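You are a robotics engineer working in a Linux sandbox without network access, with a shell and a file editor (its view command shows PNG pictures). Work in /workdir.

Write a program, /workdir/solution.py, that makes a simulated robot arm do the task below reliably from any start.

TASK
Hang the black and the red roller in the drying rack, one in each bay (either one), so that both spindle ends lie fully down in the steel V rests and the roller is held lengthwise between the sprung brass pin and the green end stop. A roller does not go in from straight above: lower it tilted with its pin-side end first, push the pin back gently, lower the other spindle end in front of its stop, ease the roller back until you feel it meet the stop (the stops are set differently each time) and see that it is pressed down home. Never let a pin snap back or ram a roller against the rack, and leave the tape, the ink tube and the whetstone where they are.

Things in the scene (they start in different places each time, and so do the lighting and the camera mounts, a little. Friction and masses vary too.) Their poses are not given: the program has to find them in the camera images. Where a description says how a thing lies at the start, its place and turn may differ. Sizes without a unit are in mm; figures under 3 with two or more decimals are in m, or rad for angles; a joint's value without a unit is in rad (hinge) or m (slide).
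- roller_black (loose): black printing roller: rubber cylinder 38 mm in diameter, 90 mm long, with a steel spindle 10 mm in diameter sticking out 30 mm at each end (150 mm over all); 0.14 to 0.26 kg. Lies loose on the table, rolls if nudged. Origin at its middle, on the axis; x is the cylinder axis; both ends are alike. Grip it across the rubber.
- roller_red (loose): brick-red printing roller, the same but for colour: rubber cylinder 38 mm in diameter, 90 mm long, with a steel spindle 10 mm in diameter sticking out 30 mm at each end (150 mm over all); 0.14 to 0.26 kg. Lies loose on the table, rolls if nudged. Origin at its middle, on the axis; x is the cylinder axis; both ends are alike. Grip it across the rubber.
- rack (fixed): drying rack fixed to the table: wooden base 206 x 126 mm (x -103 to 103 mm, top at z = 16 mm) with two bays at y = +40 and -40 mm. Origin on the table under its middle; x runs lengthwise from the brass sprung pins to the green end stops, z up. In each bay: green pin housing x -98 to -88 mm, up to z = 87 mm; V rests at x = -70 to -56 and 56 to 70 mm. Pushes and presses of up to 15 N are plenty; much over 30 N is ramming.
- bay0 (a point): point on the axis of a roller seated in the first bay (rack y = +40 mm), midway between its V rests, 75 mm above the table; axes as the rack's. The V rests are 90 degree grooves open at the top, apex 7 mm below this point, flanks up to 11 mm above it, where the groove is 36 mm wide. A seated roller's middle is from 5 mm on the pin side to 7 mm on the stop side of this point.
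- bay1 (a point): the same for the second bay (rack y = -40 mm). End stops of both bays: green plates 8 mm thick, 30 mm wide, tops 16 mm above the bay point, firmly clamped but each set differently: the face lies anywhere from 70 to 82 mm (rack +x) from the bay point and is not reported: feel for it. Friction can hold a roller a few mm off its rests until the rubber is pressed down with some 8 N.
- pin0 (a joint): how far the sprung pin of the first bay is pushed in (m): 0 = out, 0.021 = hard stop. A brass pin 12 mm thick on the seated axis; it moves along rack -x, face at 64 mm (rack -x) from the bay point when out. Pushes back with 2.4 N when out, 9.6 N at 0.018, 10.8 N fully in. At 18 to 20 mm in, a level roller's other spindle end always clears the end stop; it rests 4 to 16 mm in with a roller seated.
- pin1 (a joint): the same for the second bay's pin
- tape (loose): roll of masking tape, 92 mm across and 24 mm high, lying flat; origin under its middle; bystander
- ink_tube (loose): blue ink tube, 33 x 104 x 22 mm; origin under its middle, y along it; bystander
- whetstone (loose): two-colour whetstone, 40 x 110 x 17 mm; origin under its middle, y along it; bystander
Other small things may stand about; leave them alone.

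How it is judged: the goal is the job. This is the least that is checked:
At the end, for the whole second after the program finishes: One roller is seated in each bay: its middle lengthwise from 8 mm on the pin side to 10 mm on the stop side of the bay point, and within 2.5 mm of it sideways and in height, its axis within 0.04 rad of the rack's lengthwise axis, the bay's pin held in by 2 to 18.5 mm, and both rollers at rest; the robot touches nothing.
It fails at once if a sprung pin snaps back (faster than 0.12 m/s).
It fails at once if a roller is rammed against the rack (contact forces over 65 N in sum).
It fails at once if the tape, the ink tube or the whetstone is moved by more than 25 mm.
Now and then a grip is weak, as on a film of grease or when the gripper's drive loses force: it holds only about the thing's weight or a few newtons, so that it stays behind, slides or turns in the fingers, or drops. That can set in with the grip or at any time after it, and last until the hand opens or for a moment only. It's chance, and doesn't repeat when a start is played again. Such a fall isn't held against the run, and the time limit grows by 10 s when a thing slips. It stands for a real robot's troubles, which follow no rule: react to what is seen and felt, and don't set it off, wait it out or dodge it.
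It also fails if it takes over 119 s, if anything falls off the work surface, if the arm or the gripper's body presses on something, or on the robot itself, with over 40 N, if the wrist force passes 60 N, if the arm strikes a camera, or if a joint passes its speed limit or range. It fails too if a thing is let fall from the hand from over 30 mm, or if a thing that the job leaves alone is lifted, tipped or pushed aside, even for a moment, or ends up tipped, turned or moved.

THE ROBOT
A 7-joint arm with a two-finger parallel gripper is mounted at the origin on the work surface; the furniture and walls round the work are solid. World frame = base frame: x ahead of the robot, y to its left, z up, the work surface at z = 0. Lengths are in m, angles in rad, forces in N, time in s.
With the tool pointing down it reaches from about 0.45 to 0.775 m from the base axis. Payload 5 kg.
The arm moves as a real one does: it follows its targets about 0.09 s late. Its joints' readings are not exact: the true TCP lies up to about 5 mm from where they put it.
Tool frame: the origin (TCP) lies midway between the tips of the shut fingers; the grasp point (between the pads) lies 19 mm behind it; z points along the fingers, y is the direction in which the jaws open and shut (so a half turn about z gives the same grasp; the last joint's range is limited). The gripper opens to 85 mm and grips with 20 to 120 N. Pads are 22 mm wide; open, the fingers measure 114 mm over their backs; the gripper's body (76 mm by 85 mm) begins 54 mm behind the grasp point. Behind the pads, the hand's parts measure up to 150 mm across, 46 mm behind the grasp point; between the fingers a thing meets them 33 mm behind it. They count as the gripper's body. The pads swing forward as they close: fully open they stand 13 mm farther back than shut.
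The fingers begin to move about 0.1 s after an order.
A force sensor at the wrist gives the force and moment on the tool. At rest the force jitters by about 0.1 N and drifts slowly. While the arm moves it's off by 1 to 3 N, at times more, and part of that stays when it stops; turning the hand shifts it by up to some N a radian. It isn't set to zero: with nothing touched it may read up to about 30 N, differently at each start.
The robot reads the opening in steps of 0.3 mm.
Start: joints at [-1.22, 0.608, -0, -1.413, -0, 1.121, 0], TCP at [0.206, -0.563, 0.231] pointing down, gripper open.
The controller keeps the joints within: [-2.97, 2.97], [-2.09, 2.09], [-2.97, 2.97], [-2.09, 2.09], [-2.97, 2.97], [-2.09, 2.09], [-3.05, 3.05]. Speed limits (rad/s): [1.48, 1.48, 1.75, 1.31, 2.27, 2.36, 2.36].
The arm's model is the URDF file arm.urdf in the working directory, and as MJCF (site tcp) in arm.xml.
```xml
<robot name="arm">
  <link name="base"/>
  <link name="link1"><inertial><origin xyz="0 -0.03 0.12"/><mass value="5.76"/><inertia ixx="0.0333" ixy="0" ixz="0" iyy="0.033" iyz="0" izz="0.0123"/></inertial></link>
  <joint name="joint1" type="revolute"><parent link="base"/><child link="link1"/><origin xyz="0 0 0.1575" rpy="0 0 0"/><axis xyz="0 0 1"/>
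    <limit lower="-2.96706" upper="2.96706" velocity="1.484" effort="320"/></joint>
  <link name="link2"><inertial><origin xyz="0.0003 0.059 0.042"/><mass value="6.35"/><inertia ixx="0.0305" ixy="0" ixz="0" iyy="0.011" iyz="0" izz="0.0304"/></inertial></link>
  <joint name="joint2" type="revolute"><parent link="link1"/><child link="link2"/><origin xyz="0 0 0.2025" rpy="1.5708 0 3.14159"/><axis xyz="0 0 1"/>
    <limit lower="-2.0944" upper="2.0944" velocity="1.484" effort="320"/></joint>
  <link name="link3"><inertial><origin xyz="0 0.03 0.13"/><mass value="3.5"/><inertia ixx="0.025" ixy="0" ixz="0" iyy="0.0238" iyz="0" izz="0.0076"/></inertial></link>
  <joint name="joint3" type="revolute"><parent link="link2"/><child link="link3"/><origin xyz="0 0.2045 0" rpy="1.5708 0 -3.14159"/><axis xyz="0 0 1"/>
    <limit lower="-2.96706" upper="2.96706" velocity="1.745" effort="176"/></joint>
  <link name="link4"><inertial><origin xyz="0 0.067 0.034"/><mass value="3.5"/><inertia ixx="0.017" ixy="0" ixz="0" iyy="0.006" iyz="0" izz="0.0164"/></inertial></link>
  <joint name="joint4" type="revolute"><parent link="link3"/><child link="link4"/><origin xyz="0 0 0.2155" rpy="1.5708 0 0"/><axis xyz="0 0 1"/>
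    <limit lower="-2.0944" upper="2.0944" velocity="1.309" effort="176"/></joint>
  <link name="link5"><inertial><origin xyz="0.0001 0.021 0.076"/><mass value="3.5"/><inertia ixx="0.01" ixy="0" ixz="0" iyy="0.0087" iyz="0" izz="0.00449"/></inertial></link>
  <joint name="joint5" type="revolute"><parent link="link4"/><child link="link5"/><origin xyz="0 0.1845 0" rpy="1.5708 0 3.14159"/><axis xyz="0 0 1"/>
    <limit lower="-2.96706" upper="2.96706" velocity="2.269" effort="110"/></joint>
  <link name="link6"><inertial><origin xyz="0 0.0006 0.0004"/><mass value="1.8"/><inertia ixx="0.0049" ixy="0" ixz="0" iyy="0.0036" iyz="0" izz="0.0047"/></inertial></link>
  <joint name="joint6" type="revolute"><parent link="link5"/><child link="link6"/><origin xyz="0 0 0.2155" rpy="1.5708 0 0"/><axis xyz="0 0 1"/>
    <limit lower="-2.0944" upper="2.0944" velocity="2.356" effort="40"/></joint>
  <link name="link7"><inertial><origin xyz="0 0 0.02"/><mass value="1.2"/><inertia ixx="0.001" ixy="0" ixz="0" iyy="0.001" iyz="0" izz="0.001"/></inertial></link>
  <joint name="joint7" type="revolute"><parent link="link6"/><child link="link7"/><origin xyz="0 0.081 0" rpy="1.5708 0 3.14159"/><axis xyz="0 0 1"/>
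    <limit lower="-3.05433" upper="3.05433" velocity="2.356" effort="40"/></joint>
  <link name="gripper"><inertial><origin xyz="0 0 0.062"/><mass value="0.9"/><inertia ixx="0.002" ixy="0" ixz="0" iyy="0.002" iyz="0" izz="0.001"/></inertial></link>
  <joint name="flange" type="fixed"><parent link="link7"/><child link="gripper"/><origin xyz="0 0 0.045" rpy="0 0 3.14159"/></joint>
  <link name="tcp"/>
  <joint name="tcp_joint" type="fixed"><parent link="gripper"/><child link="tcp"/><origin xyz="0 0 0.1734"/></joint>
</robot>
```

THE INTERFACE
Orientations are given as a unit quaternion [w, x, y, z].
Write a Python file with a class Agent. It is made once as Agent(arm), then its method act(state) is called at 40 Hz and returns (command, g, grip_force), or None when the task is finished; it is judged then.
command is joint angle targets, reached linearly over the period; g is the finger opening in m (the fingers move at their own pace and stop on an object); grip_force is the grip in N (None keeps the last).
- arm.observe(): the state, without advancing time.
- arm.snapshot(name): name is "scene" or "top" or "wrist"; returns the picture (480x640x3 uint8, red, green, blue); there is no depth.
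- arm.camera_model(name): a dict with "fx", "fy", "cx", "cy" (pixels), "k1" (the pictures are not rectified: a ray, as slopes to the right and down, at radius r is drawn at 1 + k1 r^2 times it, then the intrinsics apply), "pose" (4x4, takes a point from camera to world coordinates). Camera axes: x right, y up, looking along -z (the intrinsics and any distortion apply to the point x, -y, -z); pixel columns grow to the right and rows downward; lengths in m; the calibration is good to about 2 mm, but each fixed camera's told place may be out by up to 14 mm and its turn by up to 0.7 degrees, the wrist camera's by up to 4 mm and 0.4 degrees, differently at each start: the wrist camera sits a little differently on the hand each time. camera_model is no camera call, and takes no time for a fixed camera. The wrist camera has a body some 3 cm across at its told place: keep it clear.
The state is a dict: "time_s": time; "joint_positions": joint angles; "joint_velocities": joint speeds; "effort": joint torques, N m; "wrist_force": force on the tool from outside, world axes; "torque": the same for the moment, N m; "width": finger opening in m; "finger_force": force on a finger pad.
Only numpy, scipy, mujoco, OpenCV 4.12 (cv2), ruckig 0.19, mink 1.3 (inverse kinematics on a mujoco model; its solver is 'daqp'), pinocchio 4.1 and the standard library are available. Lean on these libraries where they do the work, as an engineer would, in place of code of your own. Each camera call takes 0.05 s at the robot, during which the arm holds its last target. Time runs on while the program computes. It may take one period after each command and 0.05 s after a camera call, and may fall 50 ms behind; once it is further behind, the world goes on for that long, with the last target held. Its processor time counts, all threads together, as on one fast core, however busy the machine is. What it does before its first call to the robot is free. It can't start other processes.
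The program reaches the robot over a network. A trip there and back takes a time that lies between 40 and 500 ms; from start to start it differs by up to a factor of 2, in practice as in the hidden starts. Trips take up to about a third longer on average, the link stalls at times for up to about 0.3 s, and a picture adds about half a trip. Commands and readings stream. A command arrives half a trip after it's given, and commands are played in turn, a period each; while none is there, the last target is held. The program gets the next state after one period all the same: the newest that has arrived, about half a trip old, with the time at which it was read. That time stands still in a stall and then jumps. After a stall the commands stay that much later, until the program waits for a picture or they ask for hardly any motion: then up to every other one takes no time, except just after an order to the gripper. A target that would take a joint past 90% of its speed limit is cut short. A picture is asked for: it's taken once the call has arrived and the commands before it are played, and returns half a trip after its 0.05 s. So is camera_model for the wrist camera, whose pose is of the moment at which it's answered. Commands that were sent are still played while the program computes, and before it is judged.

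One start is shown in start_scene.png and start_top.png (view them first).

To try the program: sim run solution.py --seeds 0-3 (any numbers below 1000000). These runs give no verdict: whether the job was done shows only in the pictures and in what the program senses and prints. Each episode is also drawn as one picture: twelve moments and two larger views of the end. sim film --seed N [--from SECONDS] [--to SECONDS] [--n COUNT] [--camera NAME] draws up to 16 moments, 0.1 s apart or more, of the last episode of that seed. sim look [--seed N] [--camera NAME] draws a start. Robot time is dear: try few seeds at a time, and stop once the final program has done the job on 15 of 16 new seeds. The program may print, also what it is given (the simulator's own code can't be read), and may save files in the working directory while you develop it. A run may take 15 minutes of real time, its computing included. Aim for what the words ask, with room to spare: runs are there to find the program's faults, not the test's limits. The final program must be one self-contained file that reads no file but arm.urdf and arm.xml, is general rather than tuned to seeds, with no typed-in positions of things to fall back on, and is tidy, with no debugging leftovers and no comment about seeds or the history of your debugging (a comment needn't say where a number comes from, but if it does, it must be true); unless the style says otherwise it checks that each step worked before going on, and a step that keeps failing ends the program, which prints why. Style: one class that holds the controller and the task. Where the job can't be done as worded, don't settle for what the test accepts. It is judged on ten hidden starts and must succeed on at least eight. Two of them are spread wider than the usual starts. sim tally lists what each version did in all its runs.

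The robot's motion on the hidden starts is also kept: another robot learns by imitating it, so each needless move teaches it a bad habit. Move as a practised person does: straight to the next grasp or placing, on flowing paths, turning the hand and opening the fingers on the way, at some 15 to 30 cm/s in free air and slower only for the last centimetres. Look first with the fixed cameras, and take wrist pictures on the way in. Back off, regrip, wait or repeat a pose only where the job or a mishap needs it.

```bash
cd /workdir; ls -la; cat arm.xml; sim --help; nproc
```

View /workdir/start_scene.png

View /workdir/start_top.png

```text
total 836
drwxr-xr-x  3 agent agent   4096 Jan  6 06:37 .
drwxr-xr-x 23 root  root    4096 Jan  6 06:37 ..
-rw-r--r--  1 agent agent   3293 Jan  1  1970 arm.urdf
-rw-r--r--  1 agent agent   2247 Jan  1  1970 arm.xml
drwxr-xr-x  2 agent agent   4096 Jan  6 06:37 pics
-rw-r--r--  1 agent agent 454917 Jan  1  1970 start_scene.png
-rw-r--r--  1 agent agent 372895 Jan  1  1970 start_top.png
<mujoco model="arm">
  <compiler angle="radian" eulerseq="XYZ"/>
  <worldbody>
    <body name="link1" pos="0 0 0.1575" euler="0 0 0">
      <joint name="joint1" axis="0 0 1" range="-2.96706 2.96706" armature="6.59"/>
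      <inertial pos="0 -0.03 0.12" mass="5.76" fullinertia="0.0333 0.033 0.0123 0 0 0"/>
      <body name="link2" pos="0 0 0.2025" euler="1.5708 0 3.14159">
        <joint name="joint2" axis="0 0 1" range="-2.0944 2.0944" armature="6.58"/>
        <inertial pos="0.0003 0.059 0.042" mass="6.35" fullinertia="0.0305 0.011 0.0304 0 0 0"/>
        <body name="link3" pos="0 0.2045 0" euler="1.5708 0 -3.14159">
          <joint name="joint3" axis="0 0 1" range="-2.96706 2.96706" armature="3.12"/>
          <inertial pos="0 0.03 0.13" mass="3.5" fullinertia="0.025 0.0238 0.0076 0 0 0"/>
          <body name="link4" pos="0 0 0.2155" euler="1.5708 0 0">
            <joint name="joint4" axis="0 0 1" range="-2.0944 2.0944" armature="3.12"/>
            <inertial pos="0 0.067 0.034" mass="3.5" fullinertia="0.017 0.006 0.0164 0 0 0"/>
            <body name="link5" pos="0 0.1845 0" euler="1.5708 0 3.14159">
              <joint name="joint5" axis="0 0 1" range="-2.96706 2.96706" armature="1.76"/>
              <inertial pos="0.0001 0.021 0.076" mass="3.5" fullinertia="0.01 0.0087 0.00449 0 0 0"/>
              <body name="link6" pos="0 0 0.2155" euler="1.5708 0 0">
                <joint name="joint6" axis="0 0 1" range="-2.0944 2.0944" armature="0.512"/>
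                <inertial pos="0 0.0006 0.0004" mass="1.8" fullinertia="0.0049 0.0036 0.0047 0 0 0"/>
                <body name="link7" pos="0 0.081 0" euler="1.5708 0 3.14159">
                  <joint name="joint7" axis="0 0 1" range="-3.05433 3.05433" armature="0.504"/>
                  <inertial pos="0 0 0.02" mass="1.2" fullinertia="0.001 0.001 0.001 0 0 0"/>
                  <body name="gripper" pos="0 0 0.045" euler="0 0 3.14159">
                    <inertial pos="0 0 0.062" mass="0.9" diaginertia="0.002 0.002 0.001"/>
                    <site name="tcp" pos="0 0 0.1734"/>
                  </body>
                </body>
              </body>
            </body>
          </body>
        </body>
      </body>
    </body>
  </worldbody>
</mujoco>usage: sim [-h] {run,look,film,tally} ...

positional arguments:
  {run,look,film,tally}

options:
  -h, --help            show this help message and exit
4
```

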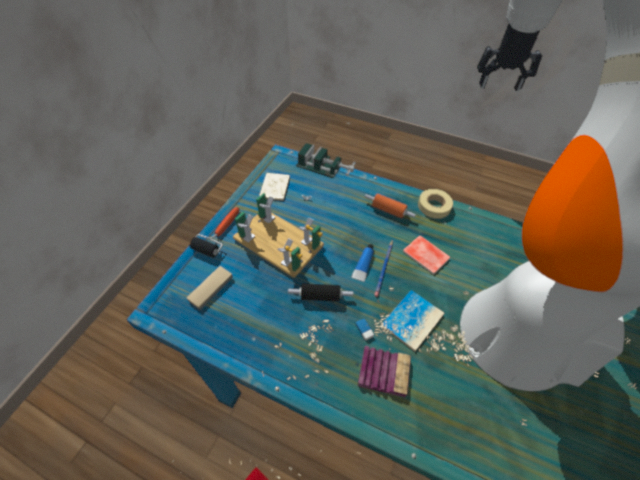

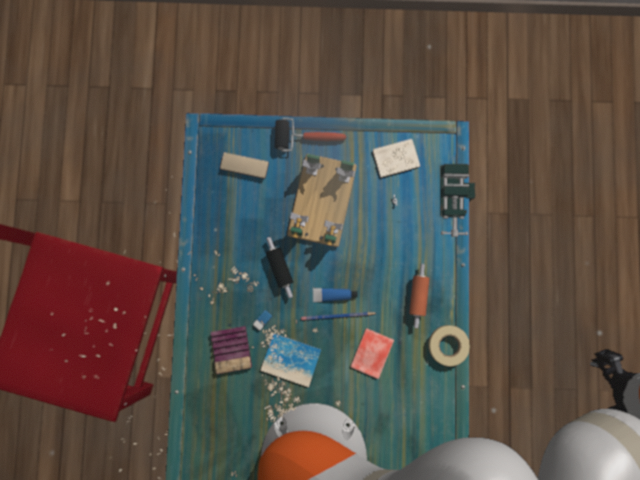

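```bash
cd /workdir; for c in run look film tally; do sim $c -h; done; ls pics; sim tally; which python python3; python3 -c "import mujoco,cv2,scipy,ruckig,mink;print(mujoco.__version__,scipy.__version__)"; python3 -c "import matplotlib"; for s in 1 2 3; do sim look --seed $s; done
```

```text
usage: sim run [-h] [--seeds SEEDS] [--film] program

positional arguments:
  program

options:
  -h, --help     show this help message and exit
  --seeds SEEDS
  --film
usage: sim look [-h] [--seed SEED] [--camera CAMERA]

options:
  -h, --help       show this help message and exit
  --seed SEED
  --camera CAMERA
usage: sim film [-h] [--seed SEED] [--from START] [--to STOP] [--n N]
                [--camera CAMERA]

options:
  -h, --help       show this help message and exit
  --seed SEED
  --from START
  --to STOP
  --n N
  --camera CAMERA
usage: sim tally [-h] [program]

positional arguments:
  program

options:
  -h, --help  show this help message and exit
no runs yet
/bin/python
/bin/python3
3.10.0 1.16.1
picture: /workdir/pics/look_1.png
picture: /workdir/pics/look_2.png
picture: /workdir/pics/look_3.png
Traceback (most recent call last):
  File "<string>", line 1, in <module>
    import matplotlib
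ModuleNotFoundError: No module named 'matplotlib'
```

View /workdir/pics/look_1.png

View /workdir/pics/look_2.png

View /workdir/pics/look_3.png

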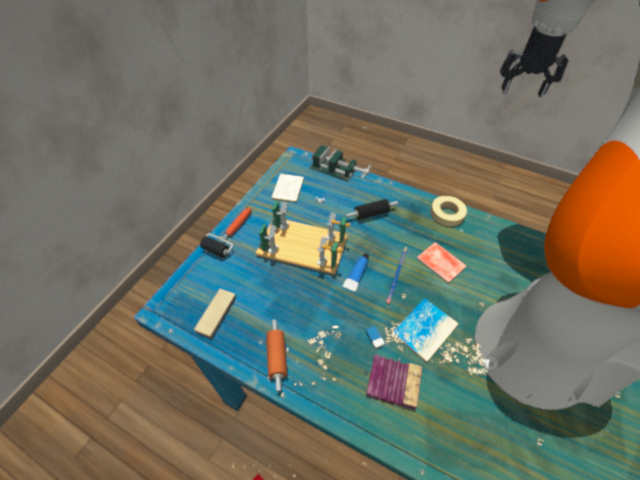

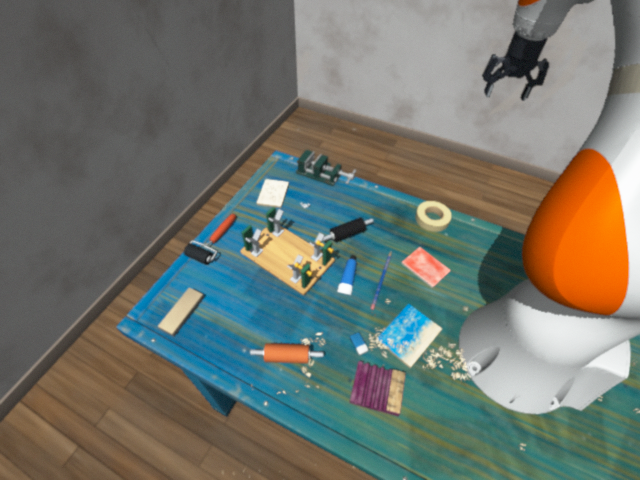

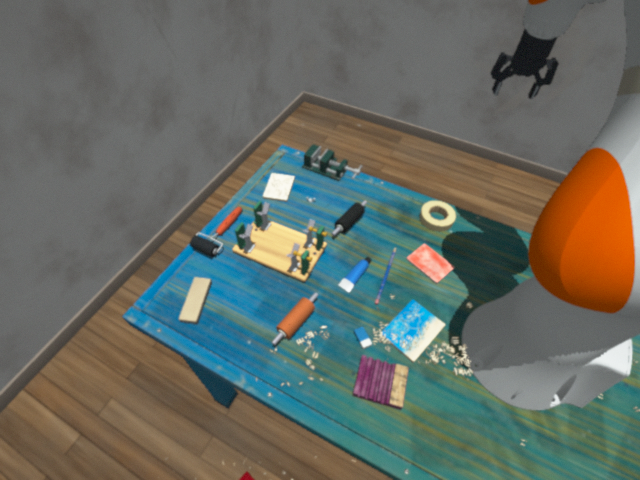

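```bash
mkdir -p /workdir/dev/d; cd /workdir; cat > dev/probe0.py <<'E'
import numpy as np, pickle, time
class Agent:
    def __init__(s, arm):
        s.arm=arm; s.n=0
    def act(s, st):
        a=s.arm
        if s.n==0:
            D={'st':st}
            for c in ['top','scene','wrist']:
                t=a.observe()['time_s']
                D[c]=(a.snapshot(c),a.camera_model(c)); print(c,t,a.observe()['time_s'],D[c][1])
            print(st)
            pickle.dump(D,open('/workdir/dev/d/p0.pkl','wb'))
        s.n+=1
        if s.n>3: return None
        return st['joint_positions'],0.085,None
E
sim run dev/probe0.py --seeds 0; for s in 4 5 6 7 8 9; do sim look --seed $s --camera top; done; ls pics
```

```text
seed 0: ran (2.89 s)
  peaks (forces smoothed over 0.04 s; joint_speed as a share of its limit): {'wrist_N': 0.04, 'joint_speed': 0.0}
  printed:
    top 0.0 0.2667 {'fx': 619.5953123196641, 'fy': 619.5953123196641, 'cx': 322.35288811075554, 'cy': 231.18916908457163, 'k1': 0.007447839236170658, 'pose': array([[-3.01632367e-03,  9.95990367e-01, -8.94096809e-02,
             3.84635826e-01],
           [-9.99994995e-01, -2.91885554e-03,  1.22085847e-03,
             2.93431245e-03],
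           [ 9.54989337e-04,  8.94129159e-02,  9.95994186e-01,
             1.49283815e+00],
           [ 0.00000000e+00,  0.00000000e+00,  0.00000000e+00,
             1.00000000e+00]])}
    scene 0.2667 0.6667 {'fx': 373.3788420607947, 'fy': 373.3788420607947, 'cx': 317.2187399589643, 'cy': 240.67411557441397, 'k1': -0.04140415368203917, 'pose': array([[-0.91532013,  0.30874249, -0.25858679,  0.24748137],
           [-0.40248095, -0.72372509,  0.56056317,  0.45535323],
           [-0.01407608,  0.61717102,  0.78670312,  0.756153  ],
           [ 0.        ,  0.        ,  0.        ,  1.        ]])}
    wrist 0.6667 1.2833 {'fx': 363.9359787222679, 'fy': 363.9359787222679, 'cx': 316.99318734640366, 'cy': 237.68561047132812, 'k1': -0.014530556390768766, 'pose': array([[-9.39107770e-01,  3.29394254e-01,  9.78571524e-02,
             2.11198337e-01],
           [-3.43622750e-01, -9.00263351e-01, -2.67300028e-01,
            -6.38979810e-01],
           [ 5.01146609e-05, -2.84649477e-01,  9.58631667e-01,
             3.73199713e-01],
           [ 0.00000000e+00,  0.00000000e+00,  0.00000000e+00,
             1.00000000e+00]])}
    {'time_s': 0.0, 'joint_positions': array([-1.22001664e+00,  6.07790819e-01,  3.19825463e-05, -1.41319332e+00,
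           -1.57061458e-08,  1.12055607e+00,  3.15287157e-05]), 'joint_velocities': array([-5.48407822e-04,  1.76378560e-04, -7.76269925e-04,  4.24845978e-04,
            3.44211866e-04,  8.58816997e-04,  9.03172233e-05]), 'effort': array([-9.45514124e-03, -5.81263242e+01, -4.49371383e-01,  2.39082120e+01,
           -6.26943226e-01, -1.96505780e-03,  8.77577047e-03]), 'wrist_force': array([  5.46916342,  10.32763099, -17.28703738]), 'torque': array([ 0.33665248, -0.01714047,  0.09469428]), 'finger_force': 0.0, 'width': 0.08534}
seed 0 drawn, picture: /workdir/pics/film_1_0.png
1 run
picture: /workdir/pics/look_4.png
picture: /workdir/pics/look_5.png
picture: /workdir/pics/look_6.png
picture: /workdir/pics/look_7.png
picture: /workdir/pics/look_8.png
picture: /workdir/pics/look_9.png
film_1_0.png
look_1.png
look_2.png
look_3.png
look_4.png
look_5.png
look_6.png
look_7.png
look_8.png
look_9.png
```

```bash
cd /workdir; python3 -c "
import cv2,numpy as np,pickle
ims=[cv2.imread(f'pics/look_{s}.png') for s in range(4,10)]
print(ims[0].shape)
ims=[cv2.resize(i[80:420,150:500],None,fx=1.7,fy=1.7,interpolation=cv2.INTER_CUBIC) for i in ims]
cv2.imwrite('dev/m.png',np.vstack([np.hstack(ims[:3]),np.hstack(ims[3:])]))
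D=pickle.load(open('dev/d/p0.pkl','rb'));cv2.imwrite('dev/w.png',D['wrist'][0][...,::-1])
"
```

View /workdir/dev/m.png

View /workdir/dev/w.png

```text
(480, 640, 3)
```

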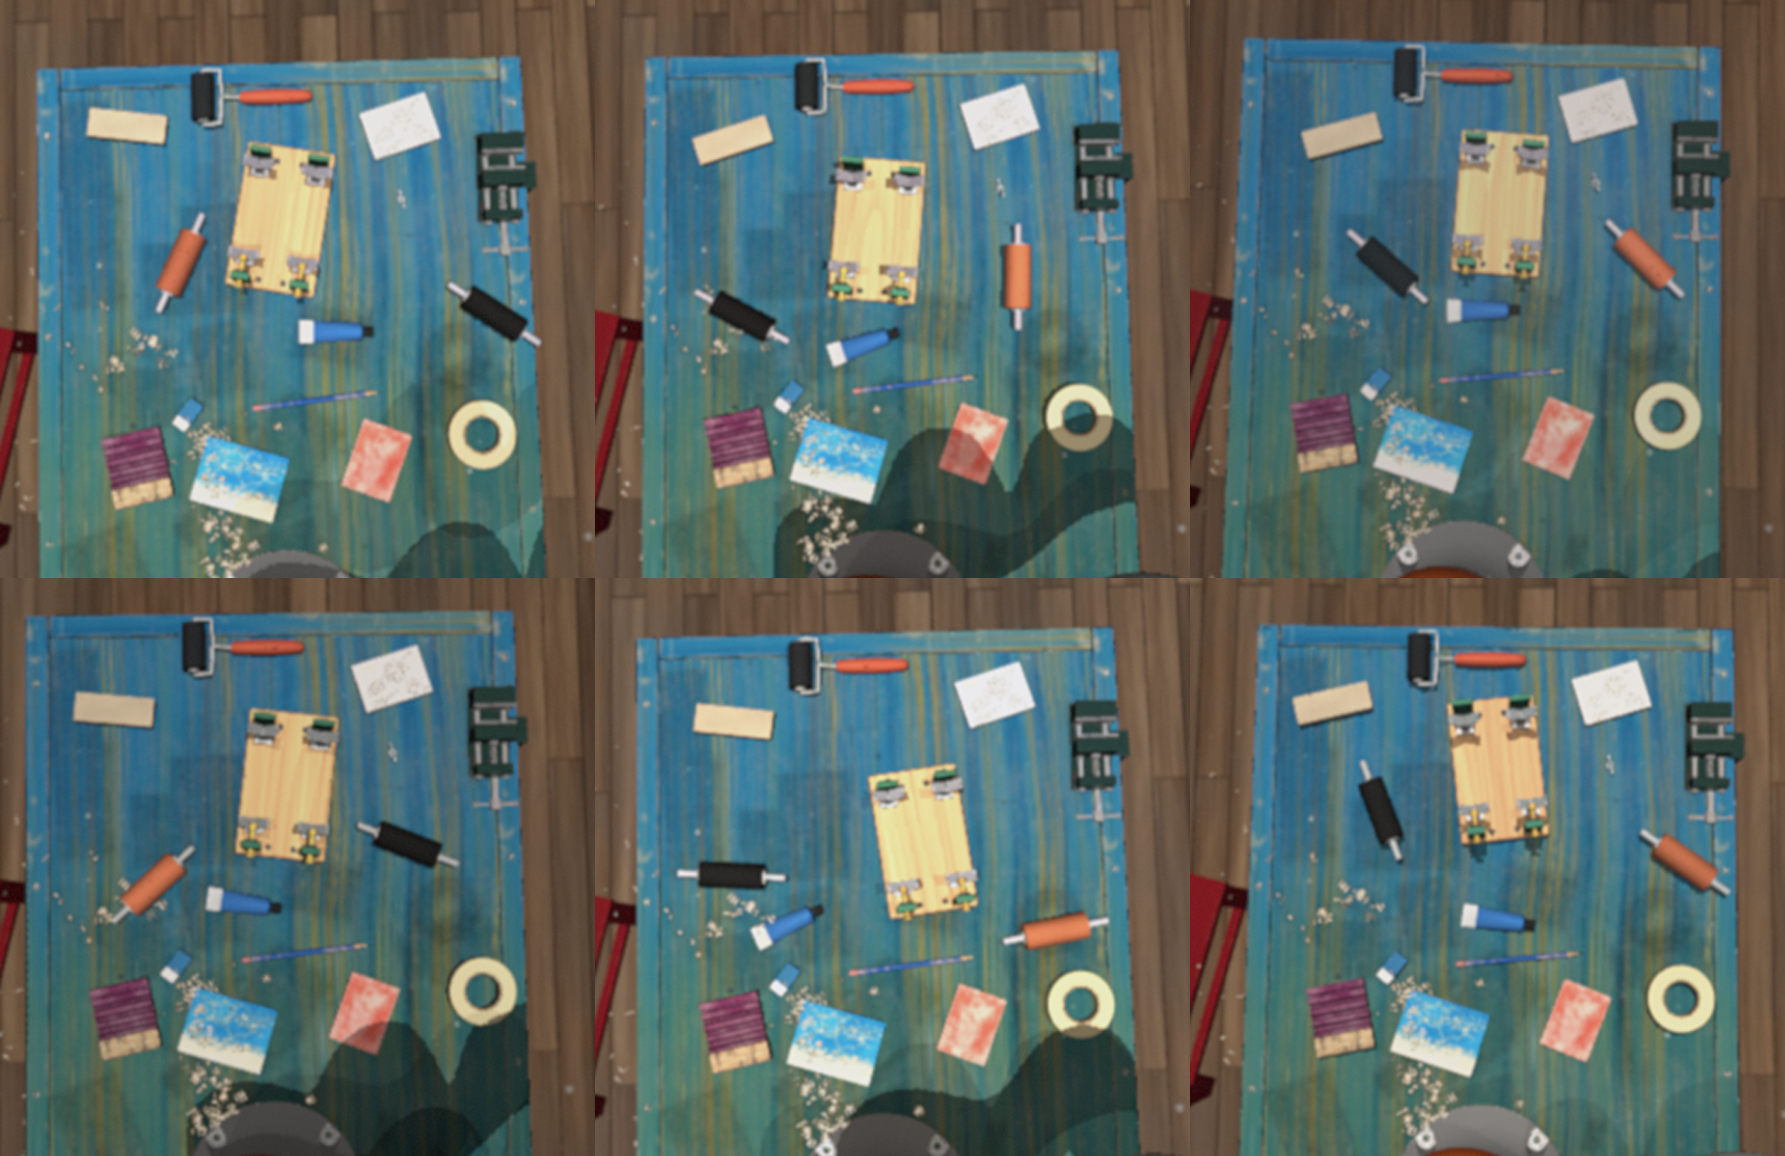

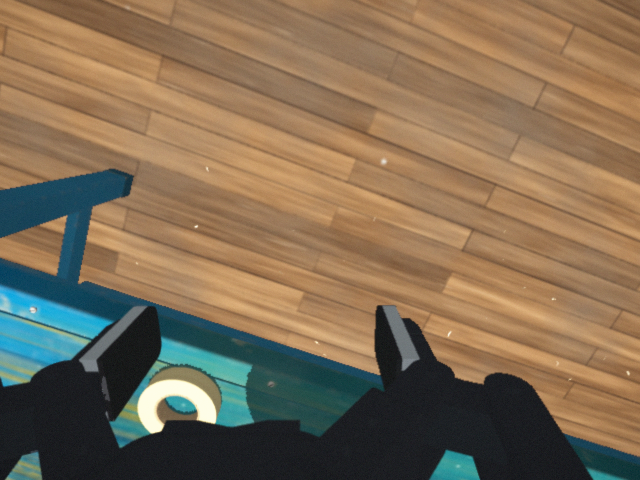

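```bash
cd /workdir; cat > dev/k.py <<'E'
import mujoco,numpy as np,pickle
np.set_printoptions(precision=4,suppress=True,linewidth=160)
m=mujoco.MjModel.from_xml_path('/workdir/arm.xml');d=mujoco.MjData(m)
def fk(q):
    d.qpos[:]=q;mujoco.mj_kinematics(m,d);T=np.eye(4);T[:3,:3]=d.site_xmat[0].reshape(3,3);T[:3,3]=d.site_xpos[0];return T
E
cd dev; python3 -c "
from k import *
D=pickle.load(open('d/p0.pkl','rb'));T=fk(D['st']['joint_positions']);print(T);print(np.linalg.inv(T)@D['wrist'][1]['pose'])
c=D['top'][1]
for u,v,z in [(322,200,.016),(279,268,.019),(420,297,.019),(187,115,0),(468,122,0),(470,400,0),(175,400,0)]:
    r=c['pose'][:3,:3]@np.array([(u-c['cx'])/c['fx'],-(v-c['cy'])/c['fy'],-1]);o=c['pose'][:3,3];print(o+r*(z-o[2])/r[2])
"
```

```text
[[ 0.3436 -0.9391  0.      0.2062]
 [-0.9391 -0.3436 -0.     -0.5635]
 [ 0.     -0.     -1.      0.2313]
 [ 0.      0.      0.      1.    ]]
[[-0.      0.9586  0.2847  0.0726]
 [ 1.      0.     -0.0001  0.0212]
 [-0.0001  0.2847 -0.9586 -0.1419]
 [ 0.      0.      0.      1.    ]]
[0.5925 0.0017 0.016 ]
[0.4294 0.1044 0.019 ]
[ 0.3599 -0.2294  0.019 ]
[0.8066 0.3332 0.    ]
[ 0.7871 -0.3578  0.    ]
[ 0.1173 -0.3464  0.    ]
[0.1195 0.3502 0.    ]
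```

```bash
cd /workdir; cat > dev/probe1.py <<'E'
import numpy as np, pickle, mujoco, mink
from scipy.spatial.transform import Rotation as Ro, Slerp
def pose(p,yaw,pitch=0):
    T=np.eye(4);T[:3,:3]=Ro.from_euler('ZYX',[yaw,pitch,np.pi]).as_matrix();T[:3,3]=p;return T
class Agent:
    def __init__(s, arm):
        s.arm=arm; s.m=mujoco.MjModel.from_xml_path('arm.xml'); s.c=mink.Configuration(s.m)
        s.ft=mink.FrameTask('tcp','site',1.0,0.3); s.pt=mink.PostureTask(s.m,[0,0,.05,0,0,0,0]); s.pt.set_target(np.zeros(7))
        s.lim=[mink.ConfigurationLimit(s.m,min_distance_from_limits=.02)]
        s.g=.085; s.f=None; s.gen=s.run(); s.log=[]; s.pics=[]
    def act(s,st):
        s.st=st
        try: next(s.gen)
        except StopIteration:
            pickle.dump((s.log,s.pics),open('/workdir/dev/d/p1.pkl','wb')); return None
        s.log.append((st,s.c.q.copy(),s.g))
        return s.c.q.copy(),s.g,s.f
    def T(s): return s.c.get_transform_frame_to_world('tcp','site').as_matrix()
    def go(s,T1,dur):
        T0=s.T(); sl=Slerp([0,1],Ro.from_matrix([T0[:3,:3],T1[:3,:3]])); n=int(dur*40)
        for i in range(1,n+1):
            u=i/n;u=u**3*(10-15*u+6*u*u);T=np.eye(4);T[:3,:3]=sl(min(u,1)).as_matrix();T[:3,3]=T0[:3,3]*(1-u)+T1[:3,3]*u
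            s.ft.set_target(mink.SE3.from_matrix(T))
            for k in range(2): s.c.integrate_inplace(mink.solve_ik(s.c,[s.ft,s.pt],1,'daqp',1e-6,limits=s.lim),1)
            yield
    def wait(s,t):
        for i in range(int(t*40)): yield
    def pic(s):
        yield from s.wait(.2)
        im=s.arm.snapshot('wrist'); cm=s.arm.camera_model('wrist'); s.pics.append((im,cm,s.arm.observe()))
    def run(s):
        s.c.update(s.st['joint_positions'])
        yield from s.go(pose([.37,-.229,.12],-.1),2.5); yield from s.pic()
        yield from s.go(pose([.56,0,.2],-.27),2); yield from s.pic()
        yield from s.go(pose([.56,0,.125],-.27),1); yield from s.pic()
        yield from s.go(pose([.53,0.01,.125],-.27,.3),1); yield from s.pic()
        yield from s.go(pose([.58,-.04,.135],-.27,-.2),1.5); yield from s.pic()
        yield from s.go(pose([.58,0,.15],-.27+1.57,0),2); yield from s.pic()
        yield from s.go(pose([.58,0,.15],-.27+1.57,0.4),1); yield from s.pic()
        yield from s.go(pose([.43,.104,.12],.3),2); yield from s.pic()
E
sim run dev/probe1.py --seeds 0; cd dev; python3 -c "
import pickle,cv2,numpy as np
from k import *
L,P=pickle.load(open('d/p1.pkl','rb'))
ims=[p[0][...,::-1] for p in P]
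cv2.imwrite('m.png',np.vstack([np.hstack(ims[i:i+2]) for i in (0,2,4,6)]))
for p in P: print((np.linalg.inv(fk(p[2]['joint_positions']))@p[1]['pose'])[:3].ravel())
"
```

View /workdir/dev/m.png

```text
seed 0: ran (20.83 s)
  peaks (forces smoothed over 0.04 s; joint_speed as a share of its limit): {'wrist_N': 1.4, 'joint_speed': 0.62}
seed 0 drawn, picture: /workdir/pics/film_2_0.png
1 run
[-0.0001  0.9586  0.2847  0.0727  1.      0.0001 -0.0001  0.0213 -0.0001  0.2847 -0.9586 -0.1419]
[ 0.      0.9586  0.2846  0.0727  1.      0.     -0.0001  0.0212 -0.0001  0.2846 -0.9586 -0.1419]
[ 0.      0.9586  0.2846  0.0727  1.      0.     -0.      0.0212 -0.      0.2846 -0.9586 -0.1419]
[-0.      0.9586  0.2846  0.0727  1.      0.     -0.      0.0212 -0.      0.2846 -0.9586 -0.1419]
[-0.      0.9586  0.2846  0.0727  1.      0.0001 -0.0001  0.0213 -0.0001  0.2846 -0.9586 -0.1419]
[-0.0001  0.9586  0.2846  0.0727  1.      0.0001 -0.      0.0213 -0.0001  0.2846 -0.9586 -0.1419]
[-0.0001  0.9586  0.2847  0.0726  1.      0.0001 -0.      0.0212 -0.0001  0.2847 -0.9586 -0.1419]
[-0.0001  0.9586  0.2846  0.0727  1.      0.0001 -0.      0.0213 -0.0001  0.2846 -0.9586 -0.1419]
```

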